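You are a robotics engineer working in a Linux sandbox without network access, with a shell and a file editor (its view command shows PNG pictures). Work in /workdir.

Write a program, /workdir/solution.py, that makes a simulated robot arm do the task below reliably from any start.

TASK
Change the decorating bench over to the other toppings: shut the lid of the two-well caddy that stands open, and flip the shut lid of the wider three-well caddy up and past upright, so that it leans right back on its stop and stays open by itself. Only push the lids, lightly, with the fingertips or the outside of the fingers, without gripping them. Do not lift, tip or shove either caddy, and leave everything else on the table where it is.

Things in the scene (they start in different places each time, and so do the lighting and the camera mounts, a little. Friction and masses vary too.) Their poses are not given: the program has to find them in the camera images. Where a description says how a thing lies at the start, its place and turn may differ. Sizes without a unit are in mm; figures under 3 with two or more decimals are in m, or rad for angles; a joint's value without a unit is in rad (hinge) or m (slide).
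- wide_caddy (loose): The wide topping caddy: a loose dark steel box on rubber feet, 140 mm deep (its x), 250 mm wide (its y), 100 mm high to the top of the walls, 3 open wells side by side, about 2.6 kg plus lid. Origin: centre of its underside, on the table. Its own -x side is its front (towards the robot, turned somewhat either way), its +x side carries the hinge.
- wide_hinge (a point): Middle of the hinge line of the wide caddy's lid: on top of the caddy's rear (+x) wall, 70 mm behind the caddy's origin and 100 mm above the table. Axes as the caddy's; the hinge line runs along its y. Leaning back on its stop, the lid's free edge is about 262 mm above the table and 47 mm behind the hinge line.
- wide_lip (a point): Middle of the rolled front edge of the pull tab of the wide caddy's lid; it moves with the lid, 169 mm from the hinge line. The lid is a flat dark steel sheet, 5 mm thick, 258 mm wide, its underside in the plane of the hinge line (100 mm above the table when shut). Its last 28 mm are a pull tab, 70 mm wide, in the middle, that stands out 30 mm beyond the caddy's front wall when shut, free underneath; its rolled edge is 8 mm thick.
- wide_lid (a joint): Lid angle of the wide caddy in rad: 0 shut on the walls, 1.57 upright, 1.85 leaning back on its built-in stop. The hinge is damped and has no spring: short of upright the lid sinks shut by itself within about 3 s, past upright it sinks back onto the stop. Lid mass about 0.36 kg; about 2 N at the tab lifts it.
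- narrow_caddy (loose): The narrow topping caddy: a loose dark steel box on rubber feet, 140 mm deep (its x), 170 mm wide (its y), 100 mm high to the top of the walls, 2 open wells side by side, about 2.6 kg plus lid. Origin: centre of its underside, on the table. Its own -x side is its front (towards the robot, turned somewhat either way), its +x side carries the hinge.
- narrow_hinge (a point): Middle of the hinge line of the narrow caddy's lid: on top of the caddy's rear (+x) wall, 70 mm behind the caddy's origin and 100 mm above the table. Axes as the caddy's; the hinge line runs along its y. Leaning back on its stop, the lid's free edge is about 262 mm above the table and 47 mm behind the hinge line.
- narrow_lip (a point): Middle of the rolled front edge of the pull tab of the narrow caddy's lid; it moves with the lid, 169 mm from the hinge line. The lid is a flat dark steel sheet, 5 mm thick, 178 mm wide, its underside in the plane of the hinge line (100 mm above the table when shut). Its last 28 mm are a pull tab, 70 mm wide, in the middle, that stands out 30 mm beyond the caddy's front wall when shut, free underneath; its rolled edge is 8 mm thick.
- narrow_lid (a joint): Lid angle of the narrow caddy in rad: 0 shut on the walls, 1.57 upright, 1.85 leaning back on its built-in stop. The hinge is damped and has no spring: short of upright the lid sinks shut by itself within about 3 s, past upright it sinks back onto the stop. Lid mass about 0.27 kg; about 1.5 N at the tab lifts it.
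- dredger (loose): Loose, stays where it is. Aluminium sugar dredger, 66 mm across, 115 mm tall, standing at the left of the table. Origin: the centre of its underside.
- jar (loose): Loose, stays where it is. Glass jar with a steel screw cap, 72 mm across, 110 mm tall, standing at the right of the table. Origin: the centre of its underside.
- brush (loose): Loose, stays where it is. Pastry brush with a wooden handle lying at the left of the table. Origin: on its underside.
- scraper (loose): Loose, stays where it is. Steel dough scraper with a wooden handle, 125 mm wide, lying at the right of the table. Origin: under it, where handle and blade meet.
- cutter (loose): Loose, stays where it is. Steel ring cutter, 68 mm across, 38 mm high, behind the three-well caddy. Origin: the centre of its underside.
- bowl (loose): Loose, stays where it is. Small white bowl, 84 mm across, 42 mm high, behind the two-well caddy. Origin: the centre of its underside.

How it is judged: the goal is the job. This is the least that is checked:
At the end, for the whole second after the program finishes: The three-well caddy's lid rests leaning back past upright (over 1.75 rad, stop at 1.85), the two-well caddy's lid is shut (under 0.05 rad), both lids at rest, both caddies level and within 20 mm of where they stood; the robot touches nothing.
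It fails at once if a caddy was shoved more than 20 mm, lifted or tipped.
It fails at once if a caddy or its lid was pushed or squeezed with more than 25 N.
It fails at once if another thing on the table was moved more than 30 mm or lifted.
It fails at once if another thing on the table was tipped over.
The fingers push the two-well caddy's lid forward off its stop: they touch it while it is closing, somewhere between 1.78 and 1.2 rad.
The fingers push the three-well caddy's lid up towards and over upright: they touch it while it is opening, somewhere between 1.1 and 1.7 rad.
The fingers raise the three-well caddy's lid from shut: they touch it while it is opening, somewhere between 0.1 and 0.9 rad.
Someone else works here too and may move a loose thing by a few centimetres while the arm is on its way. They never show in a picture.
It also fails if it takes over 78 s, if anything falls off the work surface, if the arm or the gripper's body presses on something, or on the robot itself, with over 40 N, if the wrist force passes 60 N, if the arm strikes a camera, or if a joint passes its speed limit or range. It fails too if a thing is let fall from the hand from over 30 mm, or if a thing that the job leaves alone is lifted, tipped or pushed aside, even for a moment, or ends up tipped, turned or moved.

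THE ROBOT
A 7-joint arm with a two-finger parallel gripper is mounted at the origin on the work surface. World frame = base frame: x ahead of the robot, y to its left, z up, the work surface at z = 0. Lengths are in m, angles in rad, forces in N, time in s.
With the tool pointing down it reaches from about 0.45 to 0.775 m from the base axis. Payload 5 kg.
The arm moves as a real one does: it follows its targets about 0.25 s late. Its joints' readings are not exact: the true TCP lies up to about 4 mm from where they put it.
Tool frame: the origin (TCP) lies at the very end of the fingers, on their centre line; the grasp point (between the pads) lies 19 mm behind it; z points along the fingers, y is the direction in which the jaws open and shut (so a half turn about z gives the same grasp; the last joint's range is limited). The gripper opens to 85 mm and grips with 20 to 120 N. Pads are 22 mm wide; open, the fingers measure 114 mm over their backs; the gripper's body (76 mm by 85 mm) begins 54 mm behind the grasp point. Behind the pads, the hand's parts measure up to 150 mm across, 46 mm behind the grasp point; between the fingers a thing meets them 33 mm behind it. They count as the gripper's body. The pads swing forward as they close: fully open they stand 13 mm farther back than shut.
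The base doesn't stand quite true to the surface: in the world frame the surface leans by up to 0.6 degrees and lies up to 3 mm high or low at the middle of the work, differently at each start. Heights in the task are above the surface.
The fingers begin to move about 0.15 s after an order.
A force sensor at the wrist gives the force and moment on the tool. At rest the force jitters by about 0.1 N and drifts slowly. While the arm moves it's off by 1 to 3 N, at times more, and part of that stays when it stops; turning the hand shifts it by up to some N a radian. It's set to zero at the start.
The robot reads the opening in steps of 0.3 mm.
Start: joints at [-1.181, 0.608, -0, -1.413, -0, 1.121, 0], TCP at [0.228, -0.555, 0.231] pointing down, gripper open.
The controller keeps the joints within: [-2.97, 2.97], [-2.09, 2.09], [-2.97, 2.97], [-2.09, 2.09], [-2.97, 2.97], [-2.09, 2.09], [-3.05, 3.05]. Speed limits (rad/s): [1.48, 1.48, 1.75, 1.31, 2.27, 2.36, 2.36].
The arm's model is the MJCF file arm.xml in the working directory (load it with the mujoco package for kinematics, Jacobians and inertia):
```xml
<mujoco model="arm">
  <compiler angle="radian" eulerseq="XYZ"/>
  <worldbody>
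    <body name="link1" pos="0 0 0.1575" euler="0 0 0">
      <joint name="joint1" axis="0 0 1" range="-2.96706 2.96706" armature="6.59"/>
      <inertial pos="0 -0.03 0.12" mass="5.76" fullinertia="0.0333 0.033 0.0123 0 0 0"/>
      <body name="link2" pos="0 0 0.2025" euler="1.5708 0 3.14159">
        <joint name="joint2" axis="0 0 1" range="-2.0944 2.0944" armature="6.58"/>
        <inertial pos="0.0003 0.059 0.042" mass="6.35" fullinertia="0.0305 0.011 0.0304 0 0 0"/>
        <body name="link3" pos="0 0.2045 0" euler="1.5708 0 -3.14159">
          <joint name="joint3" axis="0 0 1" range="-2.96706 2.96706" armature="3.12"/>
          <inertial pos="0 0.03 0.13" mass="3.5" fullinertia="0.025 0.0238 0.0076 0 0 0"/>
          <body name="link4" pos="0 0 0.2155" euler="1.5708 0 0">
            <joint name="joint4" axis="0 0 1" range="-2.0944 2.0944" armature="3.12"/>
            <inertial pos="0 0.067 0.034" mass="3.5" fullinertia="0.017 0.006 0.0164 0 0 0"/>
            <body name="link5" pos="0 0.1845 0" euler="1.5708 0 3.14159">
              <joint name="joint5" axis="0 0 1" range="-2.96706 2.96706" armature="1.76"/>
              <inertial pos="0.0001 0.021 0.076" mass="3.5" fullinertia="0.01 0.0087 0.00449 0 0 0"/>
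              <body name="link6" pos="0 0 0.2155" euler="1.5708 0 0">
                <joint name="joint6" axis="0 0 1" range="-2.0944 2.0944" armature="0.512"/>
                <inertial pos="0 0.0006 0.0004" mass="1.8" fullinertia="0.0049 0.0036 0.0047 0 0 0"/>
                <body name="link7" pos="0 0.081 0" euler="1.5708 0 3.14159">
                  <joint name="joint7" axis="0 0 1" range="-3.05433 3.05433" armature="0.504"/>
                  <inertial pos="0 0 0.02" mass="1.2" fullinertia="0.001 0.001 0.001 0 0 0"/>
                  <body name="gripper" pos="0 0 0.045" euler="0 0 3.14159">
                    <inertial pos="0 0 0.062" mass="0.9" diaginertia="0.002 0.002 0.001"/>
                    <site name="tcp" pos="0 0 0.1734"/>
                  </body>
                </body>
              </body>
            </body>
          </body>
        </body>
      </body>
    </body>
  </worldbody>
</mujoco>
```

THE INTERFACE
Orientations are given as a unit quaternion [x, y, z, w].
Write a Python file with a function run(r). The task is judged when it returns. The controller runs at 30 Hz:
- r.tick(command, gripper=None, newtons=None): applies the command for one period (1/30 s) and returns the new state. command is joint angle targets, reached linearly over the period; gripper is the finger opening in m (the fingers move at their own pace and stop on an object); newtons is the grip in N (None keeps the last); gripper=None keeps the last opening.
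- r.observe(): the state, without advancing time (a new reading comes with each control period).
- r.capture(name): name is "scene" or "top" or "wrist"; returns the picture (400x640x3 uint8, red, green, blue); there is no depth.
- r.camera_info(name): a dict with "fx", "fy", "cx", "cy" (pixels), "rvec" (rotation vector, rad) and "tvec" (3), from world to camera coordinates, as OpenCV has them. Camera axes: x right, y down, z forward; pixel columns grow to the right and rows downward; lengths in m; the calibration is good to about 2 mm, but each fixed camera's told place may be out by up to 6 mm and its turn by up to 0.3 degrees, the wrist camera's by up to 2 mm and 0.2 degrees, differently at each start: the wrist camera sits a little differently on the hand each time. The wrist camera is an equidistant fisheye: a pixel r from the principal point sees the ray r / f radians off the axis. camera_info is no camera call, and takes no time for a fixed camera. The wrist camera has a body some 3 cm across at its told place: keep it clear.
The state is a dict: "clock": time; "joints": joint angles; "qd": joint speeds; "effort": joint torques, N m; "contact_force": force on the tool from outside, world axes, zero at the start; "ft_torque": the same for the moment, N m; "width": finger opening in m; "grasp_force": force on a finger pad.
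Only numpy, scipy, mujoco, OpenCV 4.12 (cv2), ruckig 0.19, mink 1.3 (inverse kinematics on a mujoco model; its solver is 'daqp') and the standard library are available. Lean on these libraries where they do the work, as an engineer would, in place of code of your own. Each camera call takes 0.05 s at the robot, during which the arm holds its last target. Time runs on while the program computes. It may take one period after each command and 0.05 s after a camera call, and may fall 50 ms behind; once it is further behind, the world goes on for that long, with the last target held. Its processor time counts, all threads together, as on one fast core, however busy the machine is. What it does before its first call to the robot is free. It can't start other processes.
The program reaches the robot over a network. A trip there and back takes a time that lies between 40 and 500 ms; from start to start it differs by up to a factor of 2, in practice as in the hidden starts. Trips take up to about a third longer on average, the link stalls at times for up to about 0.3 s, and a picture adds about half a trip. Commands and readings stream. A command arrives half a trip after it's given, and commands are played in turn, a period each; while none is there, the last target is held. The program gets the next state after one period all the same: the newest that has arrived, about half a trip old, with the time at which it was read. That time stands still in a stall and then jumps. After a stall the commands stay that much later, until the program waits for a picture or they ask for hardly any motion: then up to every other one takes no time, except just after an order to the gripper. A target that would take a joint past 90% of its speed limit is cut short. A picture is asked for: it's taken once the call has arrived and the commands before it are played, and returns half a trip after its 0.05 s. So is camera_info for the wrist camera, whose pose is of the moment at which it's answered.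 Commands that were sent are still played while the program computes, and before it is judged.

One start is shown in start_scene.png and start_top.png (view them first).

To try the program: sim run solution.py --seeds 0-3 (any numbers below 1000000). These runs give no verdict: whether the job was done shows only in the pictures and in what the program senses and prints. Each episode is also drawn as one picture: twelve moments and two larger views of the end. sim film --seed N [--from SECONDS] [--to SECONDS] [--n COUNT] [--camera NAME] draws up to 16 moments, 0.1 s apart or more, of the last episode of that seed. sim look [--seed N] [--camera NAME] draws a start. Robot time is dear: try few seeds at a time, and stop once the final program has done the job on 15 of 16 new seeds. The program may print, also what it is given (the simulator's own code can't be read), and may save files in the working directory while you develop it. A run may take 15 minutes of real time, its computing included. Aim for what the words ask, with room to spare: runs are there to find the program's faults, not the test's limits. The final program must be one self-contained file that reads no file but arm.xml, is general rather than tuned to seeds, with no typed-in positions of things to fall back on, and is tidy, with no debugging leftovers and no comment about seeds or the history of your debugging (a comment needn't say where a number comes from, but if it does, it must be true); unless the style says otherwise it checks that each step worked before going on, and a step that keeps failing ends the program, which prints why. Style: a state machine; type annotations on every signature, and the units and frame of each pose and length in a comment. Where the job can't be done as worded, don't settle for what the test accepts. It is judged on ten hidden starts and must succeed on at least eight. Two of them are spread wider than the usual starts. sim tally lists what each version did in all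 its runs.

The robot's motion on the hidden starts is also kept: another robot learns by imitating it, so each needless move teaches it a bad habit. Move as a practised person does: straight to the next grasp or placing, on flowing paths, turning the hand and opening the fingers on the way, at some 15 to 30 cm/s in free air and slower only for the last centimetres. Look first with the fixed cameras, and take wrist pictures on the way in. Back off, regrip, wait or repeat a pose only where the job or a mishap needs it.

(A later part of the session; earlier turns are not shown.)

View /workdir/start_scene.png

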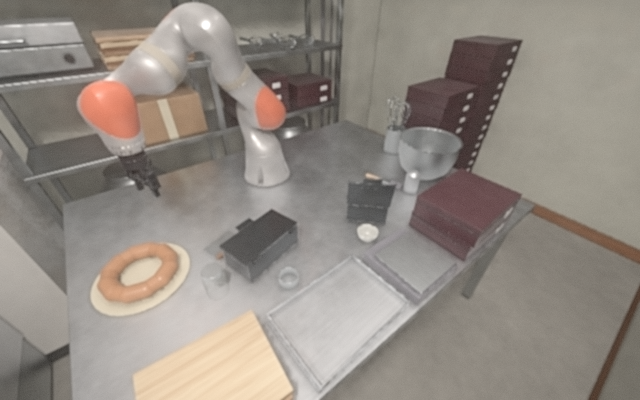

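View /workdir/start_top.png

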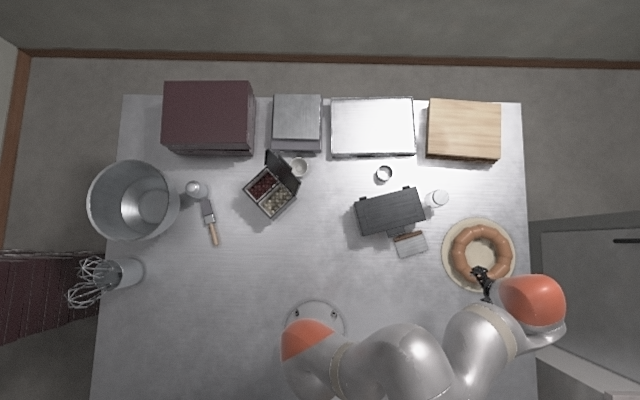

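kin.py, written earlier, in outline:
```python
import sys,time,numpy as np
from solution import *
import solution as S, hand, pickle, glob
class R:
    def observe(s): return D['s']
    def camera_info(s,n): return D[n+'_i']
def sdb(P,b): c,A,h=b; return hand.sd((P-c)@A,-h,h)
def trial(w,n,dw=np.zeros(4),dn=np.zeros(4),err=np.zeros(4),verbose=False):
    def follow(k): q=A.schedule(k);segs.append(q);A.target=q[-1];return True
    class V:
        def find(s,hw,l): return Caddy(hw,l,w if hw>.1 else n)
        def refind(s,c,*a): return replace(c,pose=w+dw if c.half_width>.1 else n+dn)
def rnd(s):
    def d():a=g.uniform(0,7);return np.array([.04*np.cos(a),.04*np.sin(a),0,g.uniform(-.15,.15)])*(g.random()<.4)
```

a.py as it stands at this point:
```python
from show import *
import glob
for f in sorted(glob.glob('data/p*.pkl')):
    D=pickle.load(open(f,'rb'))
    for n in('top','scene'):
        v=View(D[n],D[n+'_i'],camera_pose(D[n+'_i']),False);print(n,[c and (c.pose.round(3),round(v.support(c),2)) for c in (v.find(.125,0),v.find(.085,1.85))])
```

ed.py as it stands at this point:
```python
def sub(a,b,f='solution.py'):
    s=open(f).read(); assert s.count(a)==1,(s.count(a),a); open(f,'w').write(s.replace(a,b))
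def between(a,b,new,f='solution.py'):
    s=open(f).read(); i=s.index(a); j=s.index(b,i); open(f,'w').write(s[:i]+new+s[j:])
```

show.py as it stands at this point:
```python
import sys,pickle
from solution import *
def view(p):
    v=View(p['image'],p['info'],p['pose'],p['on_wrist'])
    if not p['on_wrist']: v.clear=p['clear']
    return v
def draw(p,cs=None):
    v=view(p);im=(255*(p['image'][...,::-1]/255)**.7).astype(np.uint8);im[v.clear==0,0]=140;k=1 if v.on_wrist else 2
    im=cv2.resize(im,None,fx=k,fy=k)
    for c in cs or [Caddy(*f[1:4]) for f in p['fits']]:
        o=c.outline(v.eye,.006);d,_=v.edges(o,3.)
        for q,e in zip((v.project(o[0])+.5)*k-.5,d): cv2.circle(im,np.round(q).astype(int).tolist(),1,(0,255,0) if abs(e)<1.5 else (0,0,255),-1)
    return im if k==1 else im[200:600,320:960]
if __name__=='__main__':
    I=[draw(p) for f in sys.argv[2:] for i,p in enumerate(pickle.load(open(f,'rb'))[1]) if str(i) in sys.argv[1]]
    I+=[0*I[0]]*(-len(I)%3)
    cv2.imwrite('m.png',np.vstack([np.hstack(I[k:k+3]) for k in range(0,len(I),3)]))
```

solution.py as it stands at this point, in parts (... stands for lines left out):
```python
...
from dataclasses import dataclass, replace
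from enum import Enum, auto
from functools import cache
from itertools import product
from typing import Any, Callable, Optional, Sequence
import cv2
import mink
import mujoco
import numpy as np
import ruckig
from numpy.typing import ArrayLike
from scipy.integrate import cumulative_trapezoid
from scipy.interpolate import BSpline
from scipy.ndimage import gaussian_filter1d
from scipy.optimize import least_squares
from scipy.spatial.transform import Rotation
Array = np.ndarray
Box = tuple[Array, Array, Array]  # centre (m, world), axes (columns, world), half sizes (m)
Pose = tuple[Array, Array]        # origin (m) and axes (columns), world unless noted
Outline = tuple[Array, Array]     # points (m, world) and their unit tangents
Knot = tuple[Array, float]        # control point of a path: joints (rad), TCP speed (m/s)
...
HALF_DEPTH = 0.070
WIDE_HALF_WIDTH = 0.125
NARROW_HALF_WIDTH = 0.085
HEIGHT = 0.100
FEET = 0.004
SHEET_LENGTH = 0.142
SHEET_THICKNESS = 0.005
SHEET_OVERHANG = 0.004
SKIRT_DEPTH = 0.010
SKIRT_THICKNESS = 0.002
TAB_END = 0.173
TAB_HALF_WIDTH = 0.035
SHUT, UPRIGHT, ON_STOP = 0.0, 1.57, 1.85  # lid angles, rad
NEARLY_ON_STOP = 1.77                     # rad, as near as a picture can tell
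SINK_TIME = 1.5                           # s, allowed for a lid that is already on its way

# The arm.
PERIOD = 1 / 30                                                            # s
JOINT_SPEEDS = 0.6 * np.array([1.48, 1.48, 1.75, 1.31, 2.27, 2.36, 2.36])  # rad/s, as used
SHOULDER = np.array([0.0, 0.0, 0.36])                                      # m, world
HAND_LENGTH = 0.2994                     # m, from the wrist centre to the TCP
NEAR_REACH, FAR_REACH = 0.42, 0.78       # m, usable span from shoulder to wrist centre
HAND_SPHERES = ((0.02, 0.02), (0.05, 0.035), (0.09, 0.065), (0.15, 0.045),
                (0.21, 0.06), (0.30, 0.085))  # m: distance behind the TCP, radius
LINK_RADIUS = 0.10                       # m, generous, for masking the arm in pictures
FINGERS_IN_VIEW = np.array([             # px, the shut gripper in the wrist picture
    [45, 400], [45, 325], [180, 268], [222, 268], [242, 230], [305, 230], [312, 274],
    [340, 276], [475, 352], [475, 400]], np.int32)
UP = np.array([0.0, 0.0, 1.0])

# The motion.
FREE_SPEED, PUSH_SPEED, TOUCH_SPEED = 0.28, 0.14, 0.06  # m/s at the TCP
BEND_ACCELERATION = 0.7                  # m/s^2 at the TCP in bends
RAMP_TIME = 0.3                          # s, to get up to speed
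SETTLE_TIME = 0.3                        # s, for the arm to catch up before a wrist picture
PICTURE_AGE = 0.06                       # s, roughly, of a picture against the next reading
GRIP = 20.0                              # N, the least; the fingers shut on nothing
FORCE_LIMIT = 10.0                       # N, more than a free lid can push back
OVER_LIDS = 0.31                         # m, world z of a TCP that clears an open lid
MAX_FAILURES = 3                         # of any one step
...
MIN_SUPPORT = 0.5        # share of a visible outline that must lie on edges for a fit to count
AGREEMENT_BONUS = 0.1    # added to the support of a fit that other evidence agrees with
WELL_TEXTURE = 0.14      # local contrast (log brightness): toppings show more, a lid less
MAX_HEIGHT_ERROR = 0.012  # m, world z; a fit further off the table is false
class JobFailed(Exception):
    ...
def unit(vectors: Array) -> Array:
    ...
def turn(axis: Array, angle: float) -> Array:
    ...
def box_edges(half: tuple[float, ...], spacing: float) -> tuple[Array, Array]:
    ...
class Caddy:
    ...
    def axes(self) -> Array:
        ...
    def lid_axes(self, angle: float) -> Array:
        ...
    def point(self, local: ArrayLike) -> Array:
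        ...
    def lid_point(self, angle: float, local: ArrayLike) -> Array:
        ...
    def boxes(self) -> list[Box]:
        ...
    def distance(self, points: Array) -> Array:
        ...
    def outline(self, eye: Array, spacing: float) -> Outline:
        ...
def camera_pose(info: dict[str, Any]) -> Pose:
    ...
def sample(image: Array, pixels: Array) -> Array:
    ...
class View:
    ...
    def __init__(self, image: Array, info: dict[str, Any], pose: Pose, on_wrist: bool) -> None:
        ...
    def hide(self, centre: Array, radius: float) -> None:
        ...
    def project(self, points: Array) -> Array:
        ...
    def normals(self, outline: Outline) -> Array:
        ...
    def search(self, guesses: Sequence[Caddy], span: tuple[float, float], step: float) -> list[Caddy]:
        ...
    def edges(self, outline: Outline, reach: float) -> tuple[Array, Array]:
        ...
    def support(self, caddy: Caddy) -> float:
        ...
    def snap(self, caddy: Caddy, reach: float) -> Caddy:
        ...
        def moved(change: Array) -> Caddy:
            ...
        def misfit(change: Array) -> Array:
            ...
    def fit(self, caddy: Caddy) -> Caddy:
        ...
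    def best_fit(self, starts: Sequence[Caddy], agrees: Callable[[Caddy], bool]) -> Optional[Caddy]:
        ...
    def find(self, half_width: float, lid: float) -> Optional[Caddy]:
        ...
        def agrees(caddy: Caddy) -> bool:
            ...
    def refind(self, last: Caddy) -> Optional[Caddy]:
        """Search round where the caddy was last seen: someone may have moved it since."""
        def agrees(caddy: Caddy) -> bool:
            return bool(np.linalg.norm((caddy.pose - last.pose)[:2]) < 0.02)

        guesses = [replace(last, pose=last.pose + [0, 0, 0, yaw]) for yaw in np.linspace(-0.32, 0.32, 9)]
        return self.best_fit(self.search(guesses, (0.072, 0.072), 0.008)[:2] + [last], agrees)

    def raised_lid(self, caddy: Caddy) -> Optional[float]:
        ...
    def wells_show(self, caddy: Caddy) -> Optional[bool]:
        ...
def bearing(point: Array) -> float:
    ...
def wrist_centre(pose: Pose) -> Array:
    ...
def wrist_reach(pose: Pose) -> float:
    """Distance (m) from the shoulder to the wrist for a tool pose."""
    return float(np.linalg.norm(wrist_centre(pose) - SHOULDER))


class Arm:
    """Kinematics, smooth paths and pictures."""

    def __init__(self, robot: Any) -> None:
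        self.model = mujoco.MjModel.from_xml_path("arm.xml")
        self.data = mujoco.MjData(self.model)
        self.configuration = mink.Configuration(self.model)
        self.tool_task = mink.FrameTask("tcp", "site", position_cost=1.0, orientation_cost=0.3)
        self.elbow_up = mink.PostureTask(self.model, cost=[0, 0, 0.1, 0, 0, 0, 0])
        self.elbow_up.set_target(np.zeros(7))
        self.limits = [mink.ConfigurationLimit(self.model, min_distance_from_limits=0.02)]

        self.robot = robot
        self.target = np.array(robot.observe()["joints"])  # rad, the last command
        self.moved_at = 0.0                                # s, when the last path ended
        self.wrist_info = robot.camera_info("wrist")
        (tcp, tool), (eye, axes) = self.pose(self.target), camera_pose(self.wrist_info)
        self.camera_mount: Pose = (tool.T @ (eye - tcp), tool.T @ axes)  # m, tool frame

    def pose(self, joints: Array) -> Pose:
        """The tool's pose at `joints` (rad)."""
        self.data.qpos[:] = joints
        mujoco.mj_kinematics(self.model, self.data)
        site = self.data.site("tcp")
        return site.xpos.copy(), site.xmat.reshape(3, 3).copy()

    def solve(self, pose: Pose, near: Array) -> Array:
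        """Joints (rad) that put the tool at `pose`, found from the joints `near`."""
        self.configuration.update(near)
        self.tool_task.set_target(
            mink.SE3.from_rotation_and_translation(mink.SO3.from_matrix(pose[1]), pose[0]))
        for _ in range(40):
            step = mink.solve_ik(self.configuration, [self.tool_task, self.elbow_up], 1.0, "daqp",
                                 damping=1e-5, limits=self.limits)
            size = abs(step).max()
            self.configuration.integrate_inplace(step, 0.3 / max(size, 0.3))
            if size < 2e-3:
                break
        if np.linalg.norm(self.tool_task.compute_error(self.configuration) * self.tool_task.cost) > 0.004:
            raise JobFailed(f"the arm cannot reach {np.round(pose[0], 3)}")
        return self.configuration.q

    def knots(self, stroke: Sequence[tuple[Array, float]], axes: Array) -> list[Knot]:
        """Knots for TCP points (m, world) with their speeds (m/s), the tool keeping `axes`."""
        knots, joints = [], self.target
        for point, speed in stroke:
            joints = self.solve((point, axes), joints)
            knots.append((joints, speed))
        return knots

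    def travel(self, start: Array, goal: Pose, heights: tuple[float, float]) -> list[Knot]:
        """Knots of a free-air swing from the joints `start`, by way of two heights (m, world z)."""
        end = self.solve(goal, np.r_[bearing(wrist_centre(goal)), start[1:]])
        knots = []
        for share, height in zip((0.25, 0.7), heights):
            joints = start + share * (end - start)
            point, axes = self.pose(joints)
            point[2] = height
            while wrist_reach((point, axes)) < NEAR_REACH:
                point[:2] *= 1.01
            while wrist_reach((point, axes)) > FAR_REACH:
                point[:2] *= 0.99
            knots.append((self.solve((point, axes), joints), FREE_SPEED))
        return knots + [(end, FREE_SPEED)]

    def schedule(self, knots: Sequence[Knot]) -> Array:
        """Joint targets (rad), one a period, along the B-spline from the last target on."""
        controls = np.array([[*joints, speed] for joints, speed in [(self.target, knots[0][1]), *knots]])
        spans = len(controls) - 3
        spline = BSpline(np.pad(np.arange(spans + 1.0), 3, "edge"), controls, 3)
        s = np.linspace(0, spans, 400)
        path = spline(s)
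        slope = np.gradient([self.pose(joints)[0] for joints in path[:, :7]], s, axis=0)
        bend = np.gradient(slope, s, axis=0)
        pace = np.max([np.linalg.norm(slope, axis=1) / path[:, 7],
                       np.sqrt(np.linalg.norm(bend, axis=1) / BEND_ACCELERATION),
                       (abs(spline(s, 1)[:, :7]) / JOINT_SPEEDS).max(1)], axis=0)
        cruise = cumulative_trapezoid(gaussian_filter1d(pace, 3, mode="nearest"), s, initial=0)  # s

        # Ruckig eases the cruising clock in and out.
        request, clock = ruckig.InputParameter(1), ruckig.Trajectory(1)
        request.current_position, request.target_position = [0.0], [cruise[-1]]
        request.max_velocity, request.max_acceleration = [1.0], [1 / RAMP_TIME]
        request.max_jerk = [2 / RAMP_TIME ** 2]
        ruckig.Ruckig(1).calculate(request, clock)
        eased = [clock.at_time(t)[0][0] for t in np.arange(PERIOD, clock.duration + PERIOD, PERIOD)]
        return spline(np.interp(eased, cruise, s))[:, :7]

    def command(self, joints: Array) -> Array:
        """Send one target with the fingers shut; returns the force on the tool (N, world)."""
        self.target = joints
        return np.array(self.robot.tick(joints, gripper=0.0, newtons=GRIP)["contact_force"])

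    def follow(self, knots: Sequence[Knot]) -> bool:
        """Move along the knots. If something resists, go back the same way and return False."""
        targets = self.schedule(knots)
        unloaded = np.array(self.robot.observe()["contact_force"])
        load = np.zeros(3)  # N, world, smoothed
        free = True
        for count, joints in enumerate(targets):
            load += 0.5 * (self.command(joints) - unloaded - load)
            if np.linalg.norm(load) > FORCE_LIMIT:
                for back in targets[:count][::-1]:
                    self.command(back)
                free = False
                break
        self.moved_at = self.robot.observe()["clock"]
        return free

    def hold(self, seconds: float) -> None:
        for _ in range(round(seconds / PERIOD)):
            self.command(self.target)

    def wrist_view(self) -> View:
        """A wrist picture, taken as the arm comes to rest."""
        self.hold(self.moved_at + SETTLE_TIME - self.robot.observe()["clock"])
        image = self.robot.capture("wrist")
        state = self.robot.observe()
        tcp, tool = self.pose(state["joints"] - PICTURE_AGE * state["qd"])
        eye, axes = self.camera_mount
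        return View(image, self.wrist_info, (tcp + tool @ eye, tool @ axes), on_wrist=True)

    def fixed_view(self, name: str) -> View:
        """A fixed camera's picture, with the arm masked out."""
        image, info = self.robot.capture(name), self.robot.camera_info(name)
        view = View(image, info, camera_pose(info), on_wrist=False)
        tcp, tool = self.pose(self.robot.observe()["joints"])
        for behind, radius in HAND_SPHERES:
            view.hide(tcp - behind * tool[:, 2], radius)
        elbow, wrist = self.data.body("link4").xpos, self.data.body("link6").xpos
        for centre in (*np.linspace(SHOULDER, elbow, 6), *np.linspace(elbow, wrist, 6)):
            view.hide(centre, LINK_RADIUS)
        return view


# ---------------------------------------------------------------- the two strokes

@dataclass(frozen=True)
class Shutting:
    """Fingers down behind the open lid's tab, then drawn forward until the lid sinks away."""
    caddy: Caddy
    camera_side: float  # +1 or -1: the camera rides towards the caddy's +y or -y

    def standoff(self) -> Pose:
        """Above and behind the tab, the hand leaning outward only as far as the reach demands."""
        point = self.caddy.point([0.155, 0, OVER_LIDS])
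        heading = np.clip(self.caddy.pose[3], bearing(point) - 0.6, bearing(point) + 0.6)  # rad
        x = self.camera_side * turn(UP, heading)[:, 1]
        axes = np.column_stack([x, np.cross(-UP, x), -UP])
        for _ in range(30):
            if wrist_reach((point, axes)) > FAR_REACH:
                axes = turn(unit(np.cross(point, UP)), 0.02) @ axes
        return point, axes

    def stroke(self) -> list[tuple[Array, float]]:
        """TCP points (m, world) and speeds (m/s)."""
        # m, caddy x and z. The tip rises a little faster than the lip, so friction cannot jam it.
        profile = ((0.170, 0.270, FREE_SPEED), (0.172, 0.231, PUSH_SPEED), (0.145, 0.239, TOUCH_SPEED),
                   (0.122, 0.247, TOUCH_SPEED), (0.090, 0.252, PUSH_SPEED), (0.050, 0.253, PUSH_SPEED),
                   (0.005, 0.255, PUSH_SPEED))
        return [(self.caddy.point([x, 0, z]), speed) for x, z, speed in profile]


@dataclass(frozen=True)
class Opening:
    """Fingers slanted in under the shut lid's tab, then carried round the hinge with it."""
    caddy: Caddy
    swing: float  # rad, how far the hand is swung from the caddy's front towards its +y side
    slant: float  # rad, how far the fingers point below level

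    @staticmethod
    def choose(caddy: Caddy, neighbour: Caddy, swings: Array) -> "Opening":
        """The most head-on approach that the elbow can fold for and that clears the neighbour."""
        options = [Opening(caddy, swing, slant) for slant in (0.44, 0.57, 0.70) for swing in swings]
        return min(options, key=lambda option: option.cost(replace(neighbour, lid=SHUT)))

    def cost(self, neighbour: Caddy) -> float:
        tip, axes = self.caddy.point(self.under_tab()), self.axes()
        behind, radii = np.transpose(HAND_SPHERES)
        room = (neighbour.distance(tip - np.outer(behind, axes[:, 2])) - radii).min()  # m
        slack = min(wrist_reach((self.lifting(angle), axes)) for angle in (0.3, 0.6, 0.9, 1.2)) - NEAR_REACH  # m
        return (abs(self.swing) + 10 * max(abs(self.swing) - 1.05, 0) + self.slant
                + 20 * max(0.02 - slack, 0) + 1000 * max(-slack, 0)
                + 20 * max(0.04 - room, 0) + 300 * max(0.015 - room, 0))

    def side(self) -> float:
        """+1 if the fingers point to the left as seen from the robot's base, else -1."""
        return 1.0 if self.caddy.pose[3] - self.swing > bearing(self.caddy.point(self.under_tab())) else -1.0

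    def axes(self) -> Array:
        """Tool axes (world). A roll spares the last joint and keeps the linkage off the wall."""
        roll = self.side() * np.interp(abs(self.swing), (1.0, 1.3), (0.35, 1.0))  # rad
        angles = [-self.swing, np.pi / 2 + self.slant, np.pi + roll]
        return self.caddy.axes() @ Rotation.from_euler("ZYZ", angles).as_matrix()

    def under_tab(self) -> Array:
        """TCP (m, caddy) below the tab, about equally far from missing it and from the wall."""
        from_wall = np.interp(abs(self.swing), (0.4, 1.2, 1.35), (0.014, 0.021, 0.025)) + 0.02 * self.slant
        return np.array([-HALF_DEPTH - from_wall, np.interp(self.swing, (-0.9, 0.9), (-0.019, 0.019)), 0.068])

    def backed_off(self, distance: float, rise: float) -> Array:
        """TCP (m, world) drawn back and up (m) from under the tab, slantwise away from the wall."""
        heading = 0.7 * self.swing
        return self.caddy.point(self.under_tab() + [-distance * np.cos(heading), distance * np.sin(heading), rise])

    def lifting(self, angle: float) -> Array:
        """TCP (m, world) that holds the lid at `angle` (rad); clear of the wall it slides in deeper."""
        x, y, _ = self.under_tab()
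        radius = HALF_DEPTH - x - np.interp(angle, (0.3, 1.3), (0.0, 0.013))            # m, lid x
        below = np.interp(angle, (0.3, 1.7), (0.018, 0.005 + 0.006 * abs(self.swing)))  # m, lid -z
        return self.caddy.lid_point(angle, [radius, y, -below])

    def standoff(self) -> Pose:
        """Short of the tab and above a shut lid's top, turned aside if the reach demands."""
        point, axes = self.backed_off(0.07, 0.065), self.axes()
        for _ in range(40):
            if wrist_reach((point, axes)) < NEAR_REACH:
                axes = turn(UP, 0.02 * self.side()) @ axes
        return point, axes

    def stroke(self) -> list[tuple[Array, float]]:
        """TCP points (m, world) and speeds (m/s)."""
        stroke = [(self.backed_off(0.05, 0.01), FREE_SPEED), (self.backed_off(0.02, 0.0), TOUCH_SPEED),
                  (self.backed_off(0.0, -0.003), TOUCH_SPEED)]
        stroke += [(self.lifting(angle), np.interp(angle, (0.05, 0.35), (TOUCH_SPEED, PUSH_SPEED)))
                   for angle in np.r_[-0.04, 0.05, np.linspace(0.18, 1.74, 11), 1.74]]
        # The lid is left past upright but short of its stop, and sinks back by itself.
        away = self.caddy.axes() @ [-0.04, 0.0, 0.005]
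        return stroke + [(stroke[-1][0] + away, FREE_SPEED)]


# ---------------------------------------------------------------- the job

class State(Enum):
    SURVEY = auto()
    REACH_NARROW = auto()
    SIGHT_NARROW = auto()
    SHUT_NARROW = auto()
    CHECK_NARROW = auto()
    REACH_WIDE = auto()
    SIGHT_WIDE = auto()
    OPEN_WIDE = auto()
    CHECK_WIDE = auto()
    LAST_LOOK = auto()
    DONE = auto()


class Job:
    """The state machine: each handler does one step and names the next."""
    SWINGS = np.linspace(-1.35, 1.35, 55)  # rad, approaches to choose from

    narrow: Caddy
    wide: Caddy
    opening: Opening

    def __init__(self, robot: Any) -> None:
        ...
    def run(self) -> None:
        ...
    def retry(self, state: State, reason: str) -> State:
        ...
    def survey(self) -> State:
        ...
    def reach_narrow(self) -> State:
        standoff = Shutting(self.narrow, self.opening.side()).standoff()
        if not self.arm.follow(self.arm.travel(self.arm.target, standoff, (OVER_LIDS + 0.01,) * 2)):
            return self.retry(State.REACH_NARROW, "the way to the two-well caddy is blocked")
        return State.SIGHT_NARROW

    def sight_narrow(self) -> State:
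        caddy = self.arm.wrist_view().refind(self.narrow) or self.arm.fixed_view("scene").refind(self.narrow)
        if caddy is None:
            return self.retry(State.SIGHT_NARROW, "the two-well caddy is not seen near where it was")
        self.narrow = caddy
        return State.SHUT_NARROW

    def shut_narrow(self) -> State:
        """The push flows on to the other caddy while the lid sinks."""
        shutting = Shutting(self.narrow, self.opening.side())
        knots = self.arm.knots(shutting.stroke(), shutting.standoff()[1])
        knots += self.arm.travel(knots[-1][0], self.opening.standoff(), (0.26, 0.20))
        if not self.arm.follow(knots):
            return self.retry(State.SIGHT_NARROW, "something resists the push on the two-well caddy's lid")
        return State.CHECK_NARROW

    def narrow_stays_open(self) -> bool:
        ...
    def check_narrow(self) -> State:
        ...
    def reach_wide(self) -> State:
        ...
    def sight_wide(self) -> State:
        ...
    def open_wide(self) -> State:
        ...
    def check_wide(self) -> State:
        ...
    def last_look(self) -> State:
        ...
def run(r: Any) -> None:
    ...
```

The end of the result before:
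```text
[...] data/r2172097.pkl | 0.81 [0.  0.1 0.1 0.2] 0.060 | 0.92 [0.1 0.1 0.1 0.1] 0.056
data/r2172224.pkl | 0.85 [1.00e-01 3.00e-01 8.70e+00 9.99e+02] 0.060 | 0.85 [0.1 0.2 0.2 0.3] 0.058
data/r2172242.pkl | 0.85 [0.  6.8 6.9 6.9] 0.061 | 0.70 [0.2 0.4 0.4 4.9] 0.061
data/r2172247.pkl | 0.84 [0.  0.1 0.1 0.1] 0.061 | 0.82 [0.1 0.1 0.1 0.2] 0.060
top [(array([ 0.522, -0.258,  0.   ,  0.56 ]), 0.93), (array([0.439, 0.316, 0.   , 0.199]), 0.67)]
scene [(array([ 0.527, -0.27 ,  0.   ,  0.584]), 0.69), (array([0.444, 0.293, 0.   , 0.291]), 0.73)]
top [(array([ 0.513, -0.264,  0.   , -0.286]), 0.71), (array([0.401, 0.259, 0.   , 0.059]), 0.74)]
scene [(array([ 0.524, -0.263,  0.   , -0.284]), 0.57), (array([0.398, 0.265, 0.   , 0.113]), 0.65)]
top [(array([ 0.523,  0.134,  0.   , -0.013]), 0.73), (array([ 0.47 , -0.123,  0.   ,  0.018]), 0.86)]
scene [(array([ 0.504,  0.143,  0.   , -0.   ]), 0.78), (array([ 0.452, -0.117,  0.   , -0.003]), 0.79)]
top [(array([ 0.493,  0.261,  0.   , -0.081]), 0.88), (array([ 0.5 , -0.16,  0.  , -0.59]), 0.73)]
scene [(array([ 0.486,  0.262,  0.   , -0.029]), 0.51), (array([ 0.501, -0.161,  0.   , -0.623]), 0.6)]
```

```bash
cd /workdir; export OMP_NUM_THREADS=1 OPENBLAS_NUM_THREADS=1; sed -i 's/0.008)\[:2\] + \[last\]/0.008)[:3] + [last]/' solution.py
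cat > a.py <<'E'
from kin import *
ch=Opening.choose
def c(*a): o=ch(*a);print(o.swing,o.slant,o.cost(replace(a[1],lid=0)));return o
Opening.choose=staticmethod(c)
for s in (59,141,77,98): print({k:round(float(v),3) for k,v in one(s).items()})
E
python a.py;  cat solution.py rec.txt > dev.py; sim run dev.py --seeds 5; sim run dev.py --seeds 8-12
```

```text
1.2000000000000002 0.7 12.394650480498601
0.75 0.7 19.12588977451799
{'swing': 0.75, 'slant': 0.7, 'cl0': 0.041, 'cl1': 0.059, 'wall': 0.017, 'neigh': 0.0, 'sheet': 0.029, 'deepN': 0.026, 'deepW': 0.025, 'minN': 1.152, 'maxW': 1.752, 'drop': 0.0, 'qd': 0.598, 'qdd': 5.326, 'T': 11.233, 'q3': 0.0, 'q4': 1.996, 'q5': 1.24, 'q6': 1.319, 'q7': 2.393}
0.3999999999999999 0.7 1.1959780123301327
0.3500000000000001 0.7 3.879701252459327
{'swing': 0.35, 'slant': 0.7, 'cl0': 0.045, 'cl1': 0.065, 'wall': 0.02, 'neigh': 0.0, 'sheet': 0.045, 'deepN': 0.022, 'deepW': 0.017, 'minN': 1.166, 'maxW': 1.726, 'drop': 0.0, 'qd': 0.6, 'qdd': 4.522, 'T': 11.767, 'q3': 0.0, 'q4': 2.058, 'q5': 1.52, 'q6': 1.411, 'q7': 2.422}
-1.2000000000000002 0.44 3.3901059343675506
-1.2000000000000002 0.44 3.3901059343675506
{'swing': -1.2, 'slant': 0.44, 'cl0': 0.044, 'cl1': 0.053, 'wall': 0.013, 'neigh': 0.161, 'sheet': 0.009, 'deepN': 0.026, 'deepW': 0.021, 'minN': 1.099, 'maxW': 1.748, 'drop': 0.0, 'qd': 0.601, 'qdd': 3.237, 'T': 12.533, 'q3': 0.0, 'q4': 2.055, 'q5': 1.248, 'q6': 1.344, 'q7': 2.198}
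-1.3 0.44 4.491161136357776
-1.3 0.44 4.459666939093278
{'swing': -1.3, 'slant': 0.44, 'cl0': 0.049, 'cl1': 0.087, 'wall': 0.015, 'neigh': 0.15, 'sheet': 0.004, 'deepN': 0.026, 'deepW': 0.021, 'minN': 1.21, 'maxW': 1.737, 'drop': 0.0, 'qd': 0.6, 'qdd': 3.746, 'T': 11.8, 'q3': 0.0, 'q4': 2.065, 'q5': 1.565, 'q6': 1.262, 'q7': 1.988}
seed 5: ran (17.11 s, 0.72 s of it while the program computed)
  peaks (forces smoothed over 0.04 s; joint_speed as a share of its limit): {'wrist_N': 2.43, 'joint_speed': 0.6}
  printed:
    t0.38 fixed W lid 0.00 sup 0.79 [ 0.482  -0.198   0.     -0.3884]
    t0.38 fixed N lid 1.85 sup 0.77 [ 0.4349  0.3348  0.     -0.4695]
    t5.47 wrist N lid 1.85 sup 0.82 [ 0.432   0.3365  0.     -0.4501]
    t10.95 wrist W lid 0.00 sup 0.74 [ 0.485  -0.1966 -0.0039 -0.387 ]
    swing -1.15 slant 0.44 shut True
    angle 1.8499999999999976
    Done: the two-well caddy is shut and the three-well caddy stands open.
    data/r2179235.pkl
seed 5 drawn, picture: /workdir/pics/film_14_5.png
1 run
seed 8: ran (16.31 s, 0.7 s of it while the program computed)
  peaks (forces smoothed over 0.04 s; joint_speed as a share of its limit): {'wrist_N': 3.01, 'joint_speed': 0.6}
  printed:
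    t0.16 fixed W lid 0.00 sup 0.94 [ 0.5007 -0.1153  0.      0.3086]
    t0.16 fixed N lid 1.85 sup 0.82 [0.4447 0.194  0.     0.4362]
    t5.21 wrist N lid 1.85 sup 0.83 [0.4408 0.1948 0.     0.4641]
    t10.09 wrist W lid 0.00 sup 0.85 [ 0.499  -0.1115 -0.0014  0.3042]
    swing -0.60 slant 0.44 shut True
    angle 1.8249999999999977
    Done: the two-well caddy is shut and the three-well caddy stands open.
    data/r2179468.pkl
seed 9: ran (15.07 s, 0.68 s of it while the program computed)
  peaks (forces smoothed over 0.04 s; joint_speed as a share of its limit): {'wrist_N': 2.42, 'joint_speed': 0.6}
  printed:
    t0.17 fixed W lid 0.00 sup 0.78 [0.5548 0.2091 0.     0.2405]
    t0.17 fixed N lid 1.85 sup 0.80 [ 0.5428 -0.2175  0.      0.3366]
    t3.88 wrist N lid 1.85 sup 0.79 [ 0.5344 -0.2169  0.      0.3303]
    t8.82 wrist W lid 0.00 sup 0.83 [0.5446 0.2105 0.0004 0.2467]
    swing 0.90 slant 0.44 shut True
    angle 1.8499999999999976
    Done: the two-well caddy is shut and the three-well caddy stands open.
    data/r2179448.pkl
seed 10: ran (16.47 s, 0.68 s of it while the program computed)
  peaks (forces smoothed over 0.04 s; joint_speed as a share of its limit): {'wrist_N': 2.83, 'joint_speed': 0.6}
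  printed:
    t0.13 fixed W lid 0.00 sup 0.92 [ 0.4657 -0.2094  0.      0.0562]
    t0.13 fixed N lid 1.85 sup 0.82 [0.4532 0.2009 0.     0.1586]
    t5.21 wrist N lid 1.85 sup 0.77 [0.4484 0.1998 0.     0.1685]
    t10.31 wrist W lid 0.00 sup 0.76 [ 0.466  -0.2058 -0.0014  0.0565]
    swing -0.65 slant 0.44 shut True
    angle 1.8499999999999976
    Done: the two-well caddy is shut and the three-well caddy stands open.
    data/r2179441.pkl
seed 11: ran (14.88 s, 0.7 s of it while the program computed)
  peaks (forces smoothed over 0.04 s; joint_speed as a share of its limit): {'wrist_N': 2.78, 'joint_speed': 0.54}
  printed:
    t0.18 fixed W lid 0.00 sup 0.80 [ 0.5293  0.1756  0.     -0.8525]
    t0.18 fixed N lid 1.85 sup 0.90 [ 0.5378 -0.2346  0.     -0.8065]
    t3.43 wrist N lid 1.85 sup 0.85 [ 0.5457 -0.2306  0.     -0.8111]
    t8.72 wrist W lid 0.00 sup 0.94 [ 0.5368  0.1789 -0.0046 -0.8417]
    swing 0.00 slant 0.44 shut True
    angle 1.8499999999999976
    Done: the two-well caddy is shut and the three-well caddy stands open.
    data/r2179452.pkl
seed 12: ran (17.27 s, 0.64 s of it while the program computed)
  peaks (forces smoothed over 0.04 s; joint_speed as a share of its limit): {'wrist_N': 2.54, 'joint_speed': 0.6}
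  printed:
    t0.17 fixed W lid 0.00 sup 0.82 [ 0.4646 -0.3009  0.     -0.1761]
    t0.17 fixed N lid 1.85 sup 0.82 [ 0.3962  0.3276  0.     -0.0841]
    t5.39 wrist N lid 1.85 sup 0.77 [ 0.3937  0.326   0.     -0.0755]
    t11.08 wrist W lid 0.00 sup 0.70 [ 0.4622 -0.3042  0.0029 -0.2026]
    swing -0.65 slant 0.44 shut True
    angle 1.8249999999999977
    Done: the two-well caddy is shut and the three-well caddy stands open.
    data/r2179614.pkl
seed 8 drawn, picture: /workdir/pics/film_19_8.png
seed 9 drawn, picture: /workdir/pics/film_19_9.png
seed 10 drawn, picture: /workdir/pics/film_19_10.png
seed 11 drawn, picture: /workdir/pics/film_19_11.png
seed 12 drawn, picture: /workdir/pics/film_19_12.png
5 run
```

```bash
cd /workdir; export OMP_NUM_THREADS=1 OPENBLAS_NUM_THREADS=1; python - <<'E'
from ed import *
between("HAND_SPHERES =","LINK_RADIUS",'''HAND_SPHERES = np.array([                # m: centre (tool frame) and radius, the shut hand and wrist
    [0, 0, -0.02, 0.02], [0, 0, -0.055, 0.028], [0, 0, -0.10, 0.03],
    [0, 0.048, -0.088, 0.022], [0, -0.048, -0.088, 0.022],
    [0, 0, -0.145, 0.045], [0, 0, -0.21, 0.06], [0, 0, -0.30, 0.085]])
''')
sub('''        for behind, radius in HAND_SPHERES:
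            view.hide(tcp - behind * tool[:, 2], radius)''','''        for sphere in HAND_SPHERES:
            view.hide(tcp + tool @ sphere[:3], sphere[3] + 0.01)''')
sub('''        behind, radii = np.transpose(HAND_SPHERES)
        room = (neighbour.distance(tip - np.outer(behind, axes[:, 2])) - radii).min()  # m
''','''        room = (neighbour.distance(tip + HAND_SPHERES[:, :3] @ axes.T) - HAND_SPHERES[:, 3]).min()  # m
''')
sub('''    def cost(self, neighbour: Caddy) -> float:
''','''    def cost(self, neighbour: Caddy) -> float:
        """Grows with swing and slant, and steeply as room or the elbow's slack runs out."""
''')
sub('''        end = self.solve(goal, np.r_[bearing(wrist_centre(goal)), start[1:]])
''','''        base = bearing(wrist_centre(goal))  # rad; this and `twist` keep the turn within the joints' range
        twist = -bearing(turn(UP, -base) @ goal[1][:, 0])
        end = self.solve(goal, np.r_[base, start[1:4], 0.0, start[5], twist])
''')
sub('''        self.narrow = caddy
        return State.SHUT''','''        self.narrow = caddy
        self.opening = Opening.choose(self.wide, caddy, self.SWINGS)
        return State.SHUT''')
E
python kin.py 300
cat > audit.py <<'E'
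from show import *
I=[]
for f in sys.argv[1:]:
    T,P=pickle.load(open(f,'rb'));tp=[p for p in P if p['pose'][0][2]>1.2];a,b=view(tp[0]),view(tp[-1])
    w=[p for p in P if p['on_wrist'] and p['fits']];N,W=Caddy(*w[0]['fits'][0][1:4]),Caddy(*w[-1]['fits'][0][1:4]);s=f
    for c,l in((N,0),(W,1.85)):
        c0=a.refind(c);c1=b.fit(replace(c0,lid=l));s+=' | moved %.1f mm %.1f deg sup %.2f wells %s'%(1000*np.linalg.norm((c1.pose-c0.pose)[:2]),np.degrees(c1.pose[3]-c0.pose[3]),b.support(c1),b.wells_show(c1))
    F=np.array([o['contact_force'] for _,o in T]);L=np.zeros(3);m=0
    for x in F: L+=.5*(x-L);m=max(m,np.linalg.norm(L))
    print(s,'load %.1f q4 %.3f'%(m,max(abs(o['joints'][3]) for _,o in T)))
    I.append(np.hstack([p['image'][125:285,165:475,::-1] for p in (tp[0],tp[-1])]+[np.zeros((160,10,3),np.uint8)]))
I+=[0*I[0]]*(-len(I)%3);cv2.imwrite('m.png',np.vstack([np.hstack(I[k:k+3]) for k in range(0,len(I),3)]))
E
python audit.py data/r2166*.pkl data/r2179*.pkl
```

View /workdir/m.png

```text
77 the arm cannot reach [0.609 0.248 0.27 ] (array([ 0.519, -0.128,  0.   , -0.298]), array([0.444, 0.189, 0.   , 0.542]), array([ 0.,  0.,  0., -0.]), array([ 0.023, -0.033,  0.   ,  0.031]), array([-0.001,  0.002,  0.003,  0.   ]))
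swing [-1.2  -1.05 -0.77  0.    0.75  1.05  1.35] [70, 6, 282, 215]
slant [0.44 0.44 0.44 0.44 0.57 0.7  0.7 ] [34, 35, 292, 8]
cl0 [0.04  0.042 0.043 0.048 0.061 0.076 0.079] [178, 213, 54, 79]
cl1 [0.021 0.024 0.03  0.044 0.071 0.09  0.099] [114, 237, 261, 254]
wall [0.011 0.012 0.014 0.016 0.019 0.02  0.022] [49, 149, 292, 253]
neigh [0.    0.019 0.048 0.307 0.449 0.531 0.566] [59, 141, 285, 225]
sheet [0.005 0.015 0.022 0.041 0.049 0.05  0.05 ] [215, 169, 224, 183]
deepN [0.018 0.022 0.022 0.026 0.027 0.034 0.042] [73, 0, 178, 43]
deepW [0.013 0.013 0.014 0.018 0.025 0.025 0.025] [36, 252, 296, 294]
minN [1.011 1.044 1.088 1.183 1.231 1.243 1.255] [109, 174, 158, 258]
maxW [1.693 1.703 1.712 1.726 1.74  1.746 1.757] [74, 256, 79, 59]
drop [0. 0. 0. 0. 0. 0. 0.] [0, 1, 298, 299]
qd [0.392 0.433 0.487 0.6   0.601 0.601 0.601] [277, 131, 70, 241]
qdd [1.875 1.961 2.244 2.999 4.512 4.715 6.331] [258, 183, 63, 189]
T [ 9.9   10.261 10.833 11.767 13.433 14.3   15.   ] [269, 16, 61, 290]
q3 [0. 0. 0. 0. 0. 0. 0.] [170, 7, 267, 80]
q4 [1.413 1.56  1.808 2.003 2.048 2.065 2.067] [249, 40, 292, 20]
q5 [1.014 1.098 1.195 1.42  1.638 1.805 1.967] [26, 274, 149, 256]
q6 [1.252 1.264 1.291 1.409 1.54  1.579 1.703] [115, 22, 135, 299]
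q7 [2.039 2.179 2.317 2.557 2.593 2.613 2.629] [249, 116, 143, 149]
data/r2166251.pkl | moved 0.3 mm 0.3 deg sup 0.90 wells False | moved 5.0 mm 0.8 deg sup 0.76 wells True load 3.9 q4 2.001
data/r2166276.pkl | moved 7.5 mm -1.7 deg sup 0.59 wells False | moved 0.5 mm -0.2 deg sup 0.86 wells True load 3.5 q4 1.814
data/r2179235.pkl | moved 1.2 mm 0.1 deg sup 0.79 wells False | moved 6.4 mm -0.7 deg sup 0.73 wells True load 4.1 q4 2.056
data/r2179441.pkl | moved 0.5 mm -0.0 deg sup 0.90 wells False | moved 1.2 mm 0.3 deg sup 0.94 wells True load 3.8 q4 1.993
data/r2179448.pkl | moved 2.5 mm -0.5 deg sup 0.80 wells False | moved 3.8 mm -1.5 deg sup 0.70 wells True load 4.3 q4 2.038
data/r2179452.pkl | moved 1.4 mm -0.0 deg sup 0.88 wells False | moved 5.1 mm -0.9 deg sup 0.71 wells True load 4.1 q4 1.769
data/r2179468.pkl | moved 2.6 mm 0.6 deg sup 0.80 wells False | moved 0.8 mm -0.7 deg sup 0.87 wells True load 4.1 q4 1.978
data/r2179614.pkl | moved 1.9 mm 0.0 deg sup 0.90 wells False | moved 4.0 mm -0.4 deg sup 0.61 wells True load 3.3 q4 2.010
```

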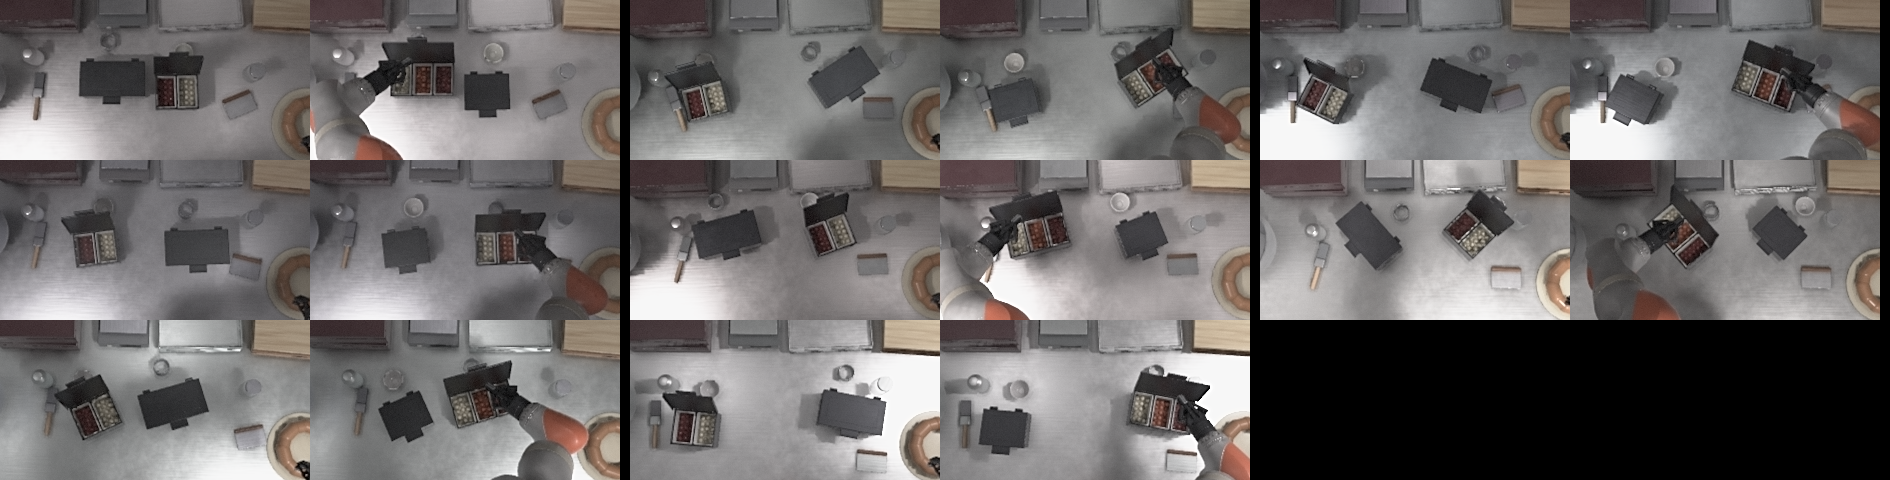

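```bash
cd /workdir; export OMP_NUM_THREADS=1 OPENBLAS_NUM_THREADS=1; python - <<'E'
from ed import *
sub("    opening: Opening\n","    shutting: Shutting\n    opening: Opening\n")
sub('''        standoff = Shutting(self.narrow, self.opening.side()).standoff()
        if not self.arm.follow(self.arm.travel(self.arm.target, standoff, (OVER_LIDS + 0.01,) * 2)):''','''        self.shutting = Shutting(self.narrow, self.opening.side())
        heights = (OVER_LIDS + 0.01, OVER_LIDS + 0.01)  # m, world z
        if not self.arm.follow(self.arm.travel(self.arm.target, self.shutting.standoff(), heights)):''')
sub('''        self.opening = Opening.choose(self.wide, caddy, self.SWINGS)
''','''        self.shutting = replace(self.shutting, caddy=caddy)
        self.opening = Opening.choose(self.wide, caddy, self.SWINGS)
''')
sub('''        shutting = Shutting(self.narrow, self.opening.side())
        knots = self.arm.knots(shutting.stroke(), shutting.standoff()[1])
        knots += self.arm.travel(knots[-1][0], self.opening.standoff(), (0.26, 0.20))
''','''        knots = self.arm.knots(self.shutting.stroke(), self.shutting.standoff()[1])
        knots += self.arm.travel(knots[-1][0], self.opening.standoff(), (0.26, 0.20))  # m, world z
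''')
between("        tip, axes = self.caddy.point(self.under_tab()), self.axes()","        return (abs(self.swing)",'''        axes = self.axes()
        tips = np.array([[self.backed_off(0.0, 0.0)], [self.backed_off(0.045, 0.015)]])  # m, world
        room = (neighbour.distance(tips + HAND_SPHERES[:, :3] @ axes.T) - HAND_SPHERES[:, 3]).min()  # m
        slack = min(wrist_reach((self.lifting(a), axes)) for a in (0.3, 0.6, 0.9, 1.2)) - NEAR_REACH  # m
''')
E
python kin.py 300 | head -14; python a.py
```

```text
swing [-1.2  -1.05 -0.85  0.    0.75  1.05  1.35] [70, 77, 169, 215]
slant [0.44 0.44 0.44 0.44 0.57 0.7  0.7 ] [190, 198, 203, 253]
cl0 [0.04  0.042 0.043 0.048 0.061 0.076 0.079] [178, 213, 54, 79]
cl1 [0.021 0.024 0.03  0.044 0.071 0.09  0.099] [114, 237, 261, 254]
wall [0.011 0.012 0.014 0.016 0.019 0.02  0.022] [49, 149, 200, 253]
neigh [0.    0.02  0.049 0.307 0.449 0.531 0.566] [59, 141, 285, 225]
sheet [0.005 0.013 0.021 0.04  0.049 0.05  0.05 ] [215, 77, 224, 183]
deepN [0.018 0.022 0.022 0.026 0.026 0.034 0.042] [73, 0, 43, 6]
deepW [0.013 0.013 0.014 0.018 0.025 0.025 0.03 ] [36, 243, 296, 59]
minN [1.011 1.044 1.088 1.182 1.231 1.243 1.255] [109, 174, 158, 258]
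maxW [1.693 1.703 1.712 1.727 1.74  1.746 1.758] [74, 256, 79, 59]
drop [0. 0. 0. 0. 0. 0. 0.] [0, 1, 298, 299]
qd [0.392 0.434 0.487 0.6   0.601 0.601 0.601] [277, 131, 241, 8]
qdd [1.875 1.962 2.244 2.999 4.512 4.744 6.331] [258, 183, 63, 189]
0.7000000000000002 0.7 5.692561024910651
0.7000000000000002 0.7 10.340950284611369
0.7000000000000002 0.7 10.340950284611369
{'swing': 0.7, 'slant': 0.7, 'cl0': 0.041, 'cl1': 0.058, 'wall': 0.016, 'neigh': 0.0, 'sheet': 0.031, 'deepN': 0.026, 'deepW': 0.03, 'minN': 1.128, 'maxW': 1.758, 'drop': 0.0, 'qd': 0.6, 'qdd': 4.361, 'T': 11.167, 'q3': 0.0, 'q4': 2.057, 'q5': 1.302, 'q6': 1.273, 'q7': 2.417}
0.3999999999999999 0.7 1.5641149031175816
0.3999999999999999 0.7 6.378035214578972
0.3999999999999999 0.7 6.378035214578972
{'swing': 0.4, 'slant': 0.7, 'cl0': 0.045, 'cl1': 0.065, 'wall': 0.02, 'neigh': 0.0, 'sheet': 0.044, 'deepN': 0.022, 'deepW': 0.017, 'minN': 1.166, 'maxW': 1.727, 'drop': 0.0, 'qd': 0.6, 'qdd': 4.522, 'T': 11.767, 'q3': 0.0, 'q4': 2.054, 'q5': 1.446, 'q6': 1.411, 'q7': 2.39}
-1.2000000000000002 0.44 3.3901059343675506
-1.2000000000000002 0.44 3.3901059343675506
-1.2000000000000002 0.44 3.3901059343675506
{'swing': -1.2, 'slant': 0.44, 'cl0': 0.044, 'cl1': 0.053, 'wall': 0.013, 'neigh': 0.161, 'sheet': 0.009, 'deepN': 0.026, 'deepW': 0.021, 'minN': 1.099, 'maxW': 1.748, 'drop': 0.0, 'qd': 0.601, 'qdd': 3.237, 'T': 12.533, 'q3': 0.0, 'q4': 2.055, 'q5': 1.248, 'q6': 1.344, 'q7': 2.198}
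1.2000000000000002 0.7 4.2089694349166065
0.7999999999999998 0.7 1.9490885481349238
0.55 0.7 1.6106992070312096
{'swing': 0.55, 'slant': 0.7, 'cl0': 0.049, 'cl1': 0.084, 'wall': 0.018, 'neigh': 0.018, 'sheet': 0.039, 'deepN': 0.026, 'deepW': 0.021, 'minN': 1.183, 'maxW': 1.74, 'drop': 0.0, 'qd': 0.6, 'qdd': 4.534, 'T': 11.167, 'q3': 0.0, 'q4': 2.037, 'q5': 1.461, 'q6': 1.262, 'q7': 2.389}
```

```bash
cd /workdir; cat solution.py rec.txt > dev_shift.py; cat >> dev_shift.py <<'E'
_find=View.find
def find(s,*a):
    c=_find(s,*a); g=np.random.default_rng(int(abs(c.pose[0])*1e6)); t=g.uniform(0,7); d=np.array([.045*np.cos(t),.045*np.sin(t),0,g.uniform(-.2,.2)]); print('offset',d)
    return replace(c,pose=c.pose+d)
View.find=find
E
cat solution.py rec.txt > dev_miss.py; cat >> dev_miss.py <<'E'
_s,_o=Shutting.stroke,Opening.stroke; n=[0,0]
def s1(s): n[0]+=1; return [(p+UP*.05*(n[0]==1),v) for p,v in _s(s)]
def o1(s): n[1]+=1; return [(p+s.caddy.axes()@[-.03,0,0]*(n[1]==1),v) for p,v in _o(s)]
Shutting.stroke=s1;Opening.stroke=o1
E
sim run dev_shift.py --seeds 17-19; sim run dev_miss.py --seeds 13
```

```text
seed 17: ran (15.2 s, 0.77 s of it while the program computed)
  peaks (forces smoothed over 0.04 s; joint_speed as a share of its limit): {'wrist_N': 2.72, 'joint_speed': 0.6}
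  printed:
    t0.14 fixed W lid 0.00 sup 0.94 [ 0.4496  0.2013  0.     -0.2934]
    offset [0.0096 0.044  0.     0.1232]
    t0.14 fixed N lid 1.85 sup 0.79 [ 0.5103 -0.2058  0.     -0.7863]
    offset [ 0.0347  0.0286  0.     -0.0018]
    t3.49 wrist N lid 1.85 sup 0.83 [ 0.5157 -0.2102  0.     -0.7813]
    t9.08 wrist W lid 0.00 sup 0.94 [ 0.456   0.198   0.0045 -0.2909]
    swing 0.40 slant 0.44 shut True
    angle 1.8249999999999977
    Done: the two-well caddy is shut and the three-well caddy stands open.
    data/r2182036.pkl
seed 18: ran (16.47 s, 0.62 s of it while the program computed)
  peaks (forces smoothed over 0.04 s; joint_speed as a share of its limit): {'wrist_N': 2.3, 'joint_speed': 0.39}
  printed:
    t0.17 fixed W lid 0.00 sup 0.89 [ 0.5622 -0.1875  0.     -0.3335]
    offset [-0.0399 -0.0208  0.     -0.1346]
    t0.17 fixed N lid 1.85 sup 0.83 [ 0.4329  0.2857  0.     -0.0992]
    offset [0.0203 0.0402 0.     0.0943]
    t5.45 wrist N lid 1.85 sup 0.81 [ 0.4263  0.2875  0.     -0.0985]
    t10.10 wrist W lid 0.00 sup 0.84 [ 0.5619 -0.1886  0.0027 -0.3282]
    swing 1.05 slant 0.57 shut False
    angle 1.8249999999999977
    Done: the two-well caddy is shut and the three-well caddy stands open.
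    data/r2182078.pkl
seed 19: ran (15.86 s, 0.74 s of it while the program computed)
  peaks (forces smoothed over 0.04 s; joint_speed as a share of its limit): {'wrist_N': 2.97, 'joint_speed': 0.6}
  printed:
    t0.24 fixed W lid 0.00 sup 0.82 [ 0.5072 -0.1571  0.     -0.3166]
    offset [ 0.0381 -0.0239  0.      0.0293]
    t0.24 fixed N lid 1.85 sup 0.83 [0.4999 0.1475 0.     0.149 ]
    offset [-0.0342 -0.0292  0.     -0.1347]
    t4.78 wrist N lid 1.85 sup 0.87 [0.4936 0.1415 0.     0.1745]
    t9.65 wrist W lid 0.00 sup 0.83 [ 0.5025 -0.1619 -0.0021 -0.3303]
    swing -1.15 slant 0.44 shut True
    angle 1.8499999999999976
    Done: the two-well caddy is shut and the three-well caddy stands open.
    data/r2182058.pkl
seed 17 drawn, picture: /workdir/pics/film_22_17.png
seed 18 drawn, picture: /workdir/pics/film_22_18.png
seed 19 drawn, picture: /workdir/pics/film_22_19.png
3 run
seed 13: ran (8.95 s, 0.65 s of it while the program computed)
  peaks (forces smoothed over 0.04 s; joint_speed as a share of its limit): {'wrist_N': 2.06, 'joint_speed': 0.44}
  printed:
    t0.17 fixed W lid 0.00 sup 0.92 [0.481  0.2164 0.     0.5409]
    t0.17 fixed N lid 1.85 sup 0.95 [ 0.4222 -0.1523  0.     -0.4482]
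    t3.29 wrist N lid 1.85 sup 0.85 [ 0.4191 -0.1526  0.     -0.4498]
    t7.52 wrist W lid 0.00 sup 0.82 [ 0.4748  0.2172 -0.0008  0.5391]
    swing -1.05 slant 0.57 shut False
    Stopped in OPEN_WIDE: the arm cannot reach [0.372 0.133 0.09 ].
    data/r2182221.pkl
seed 13 drawn, picture: /workdir/pics/film_23_13.png
1 run
```

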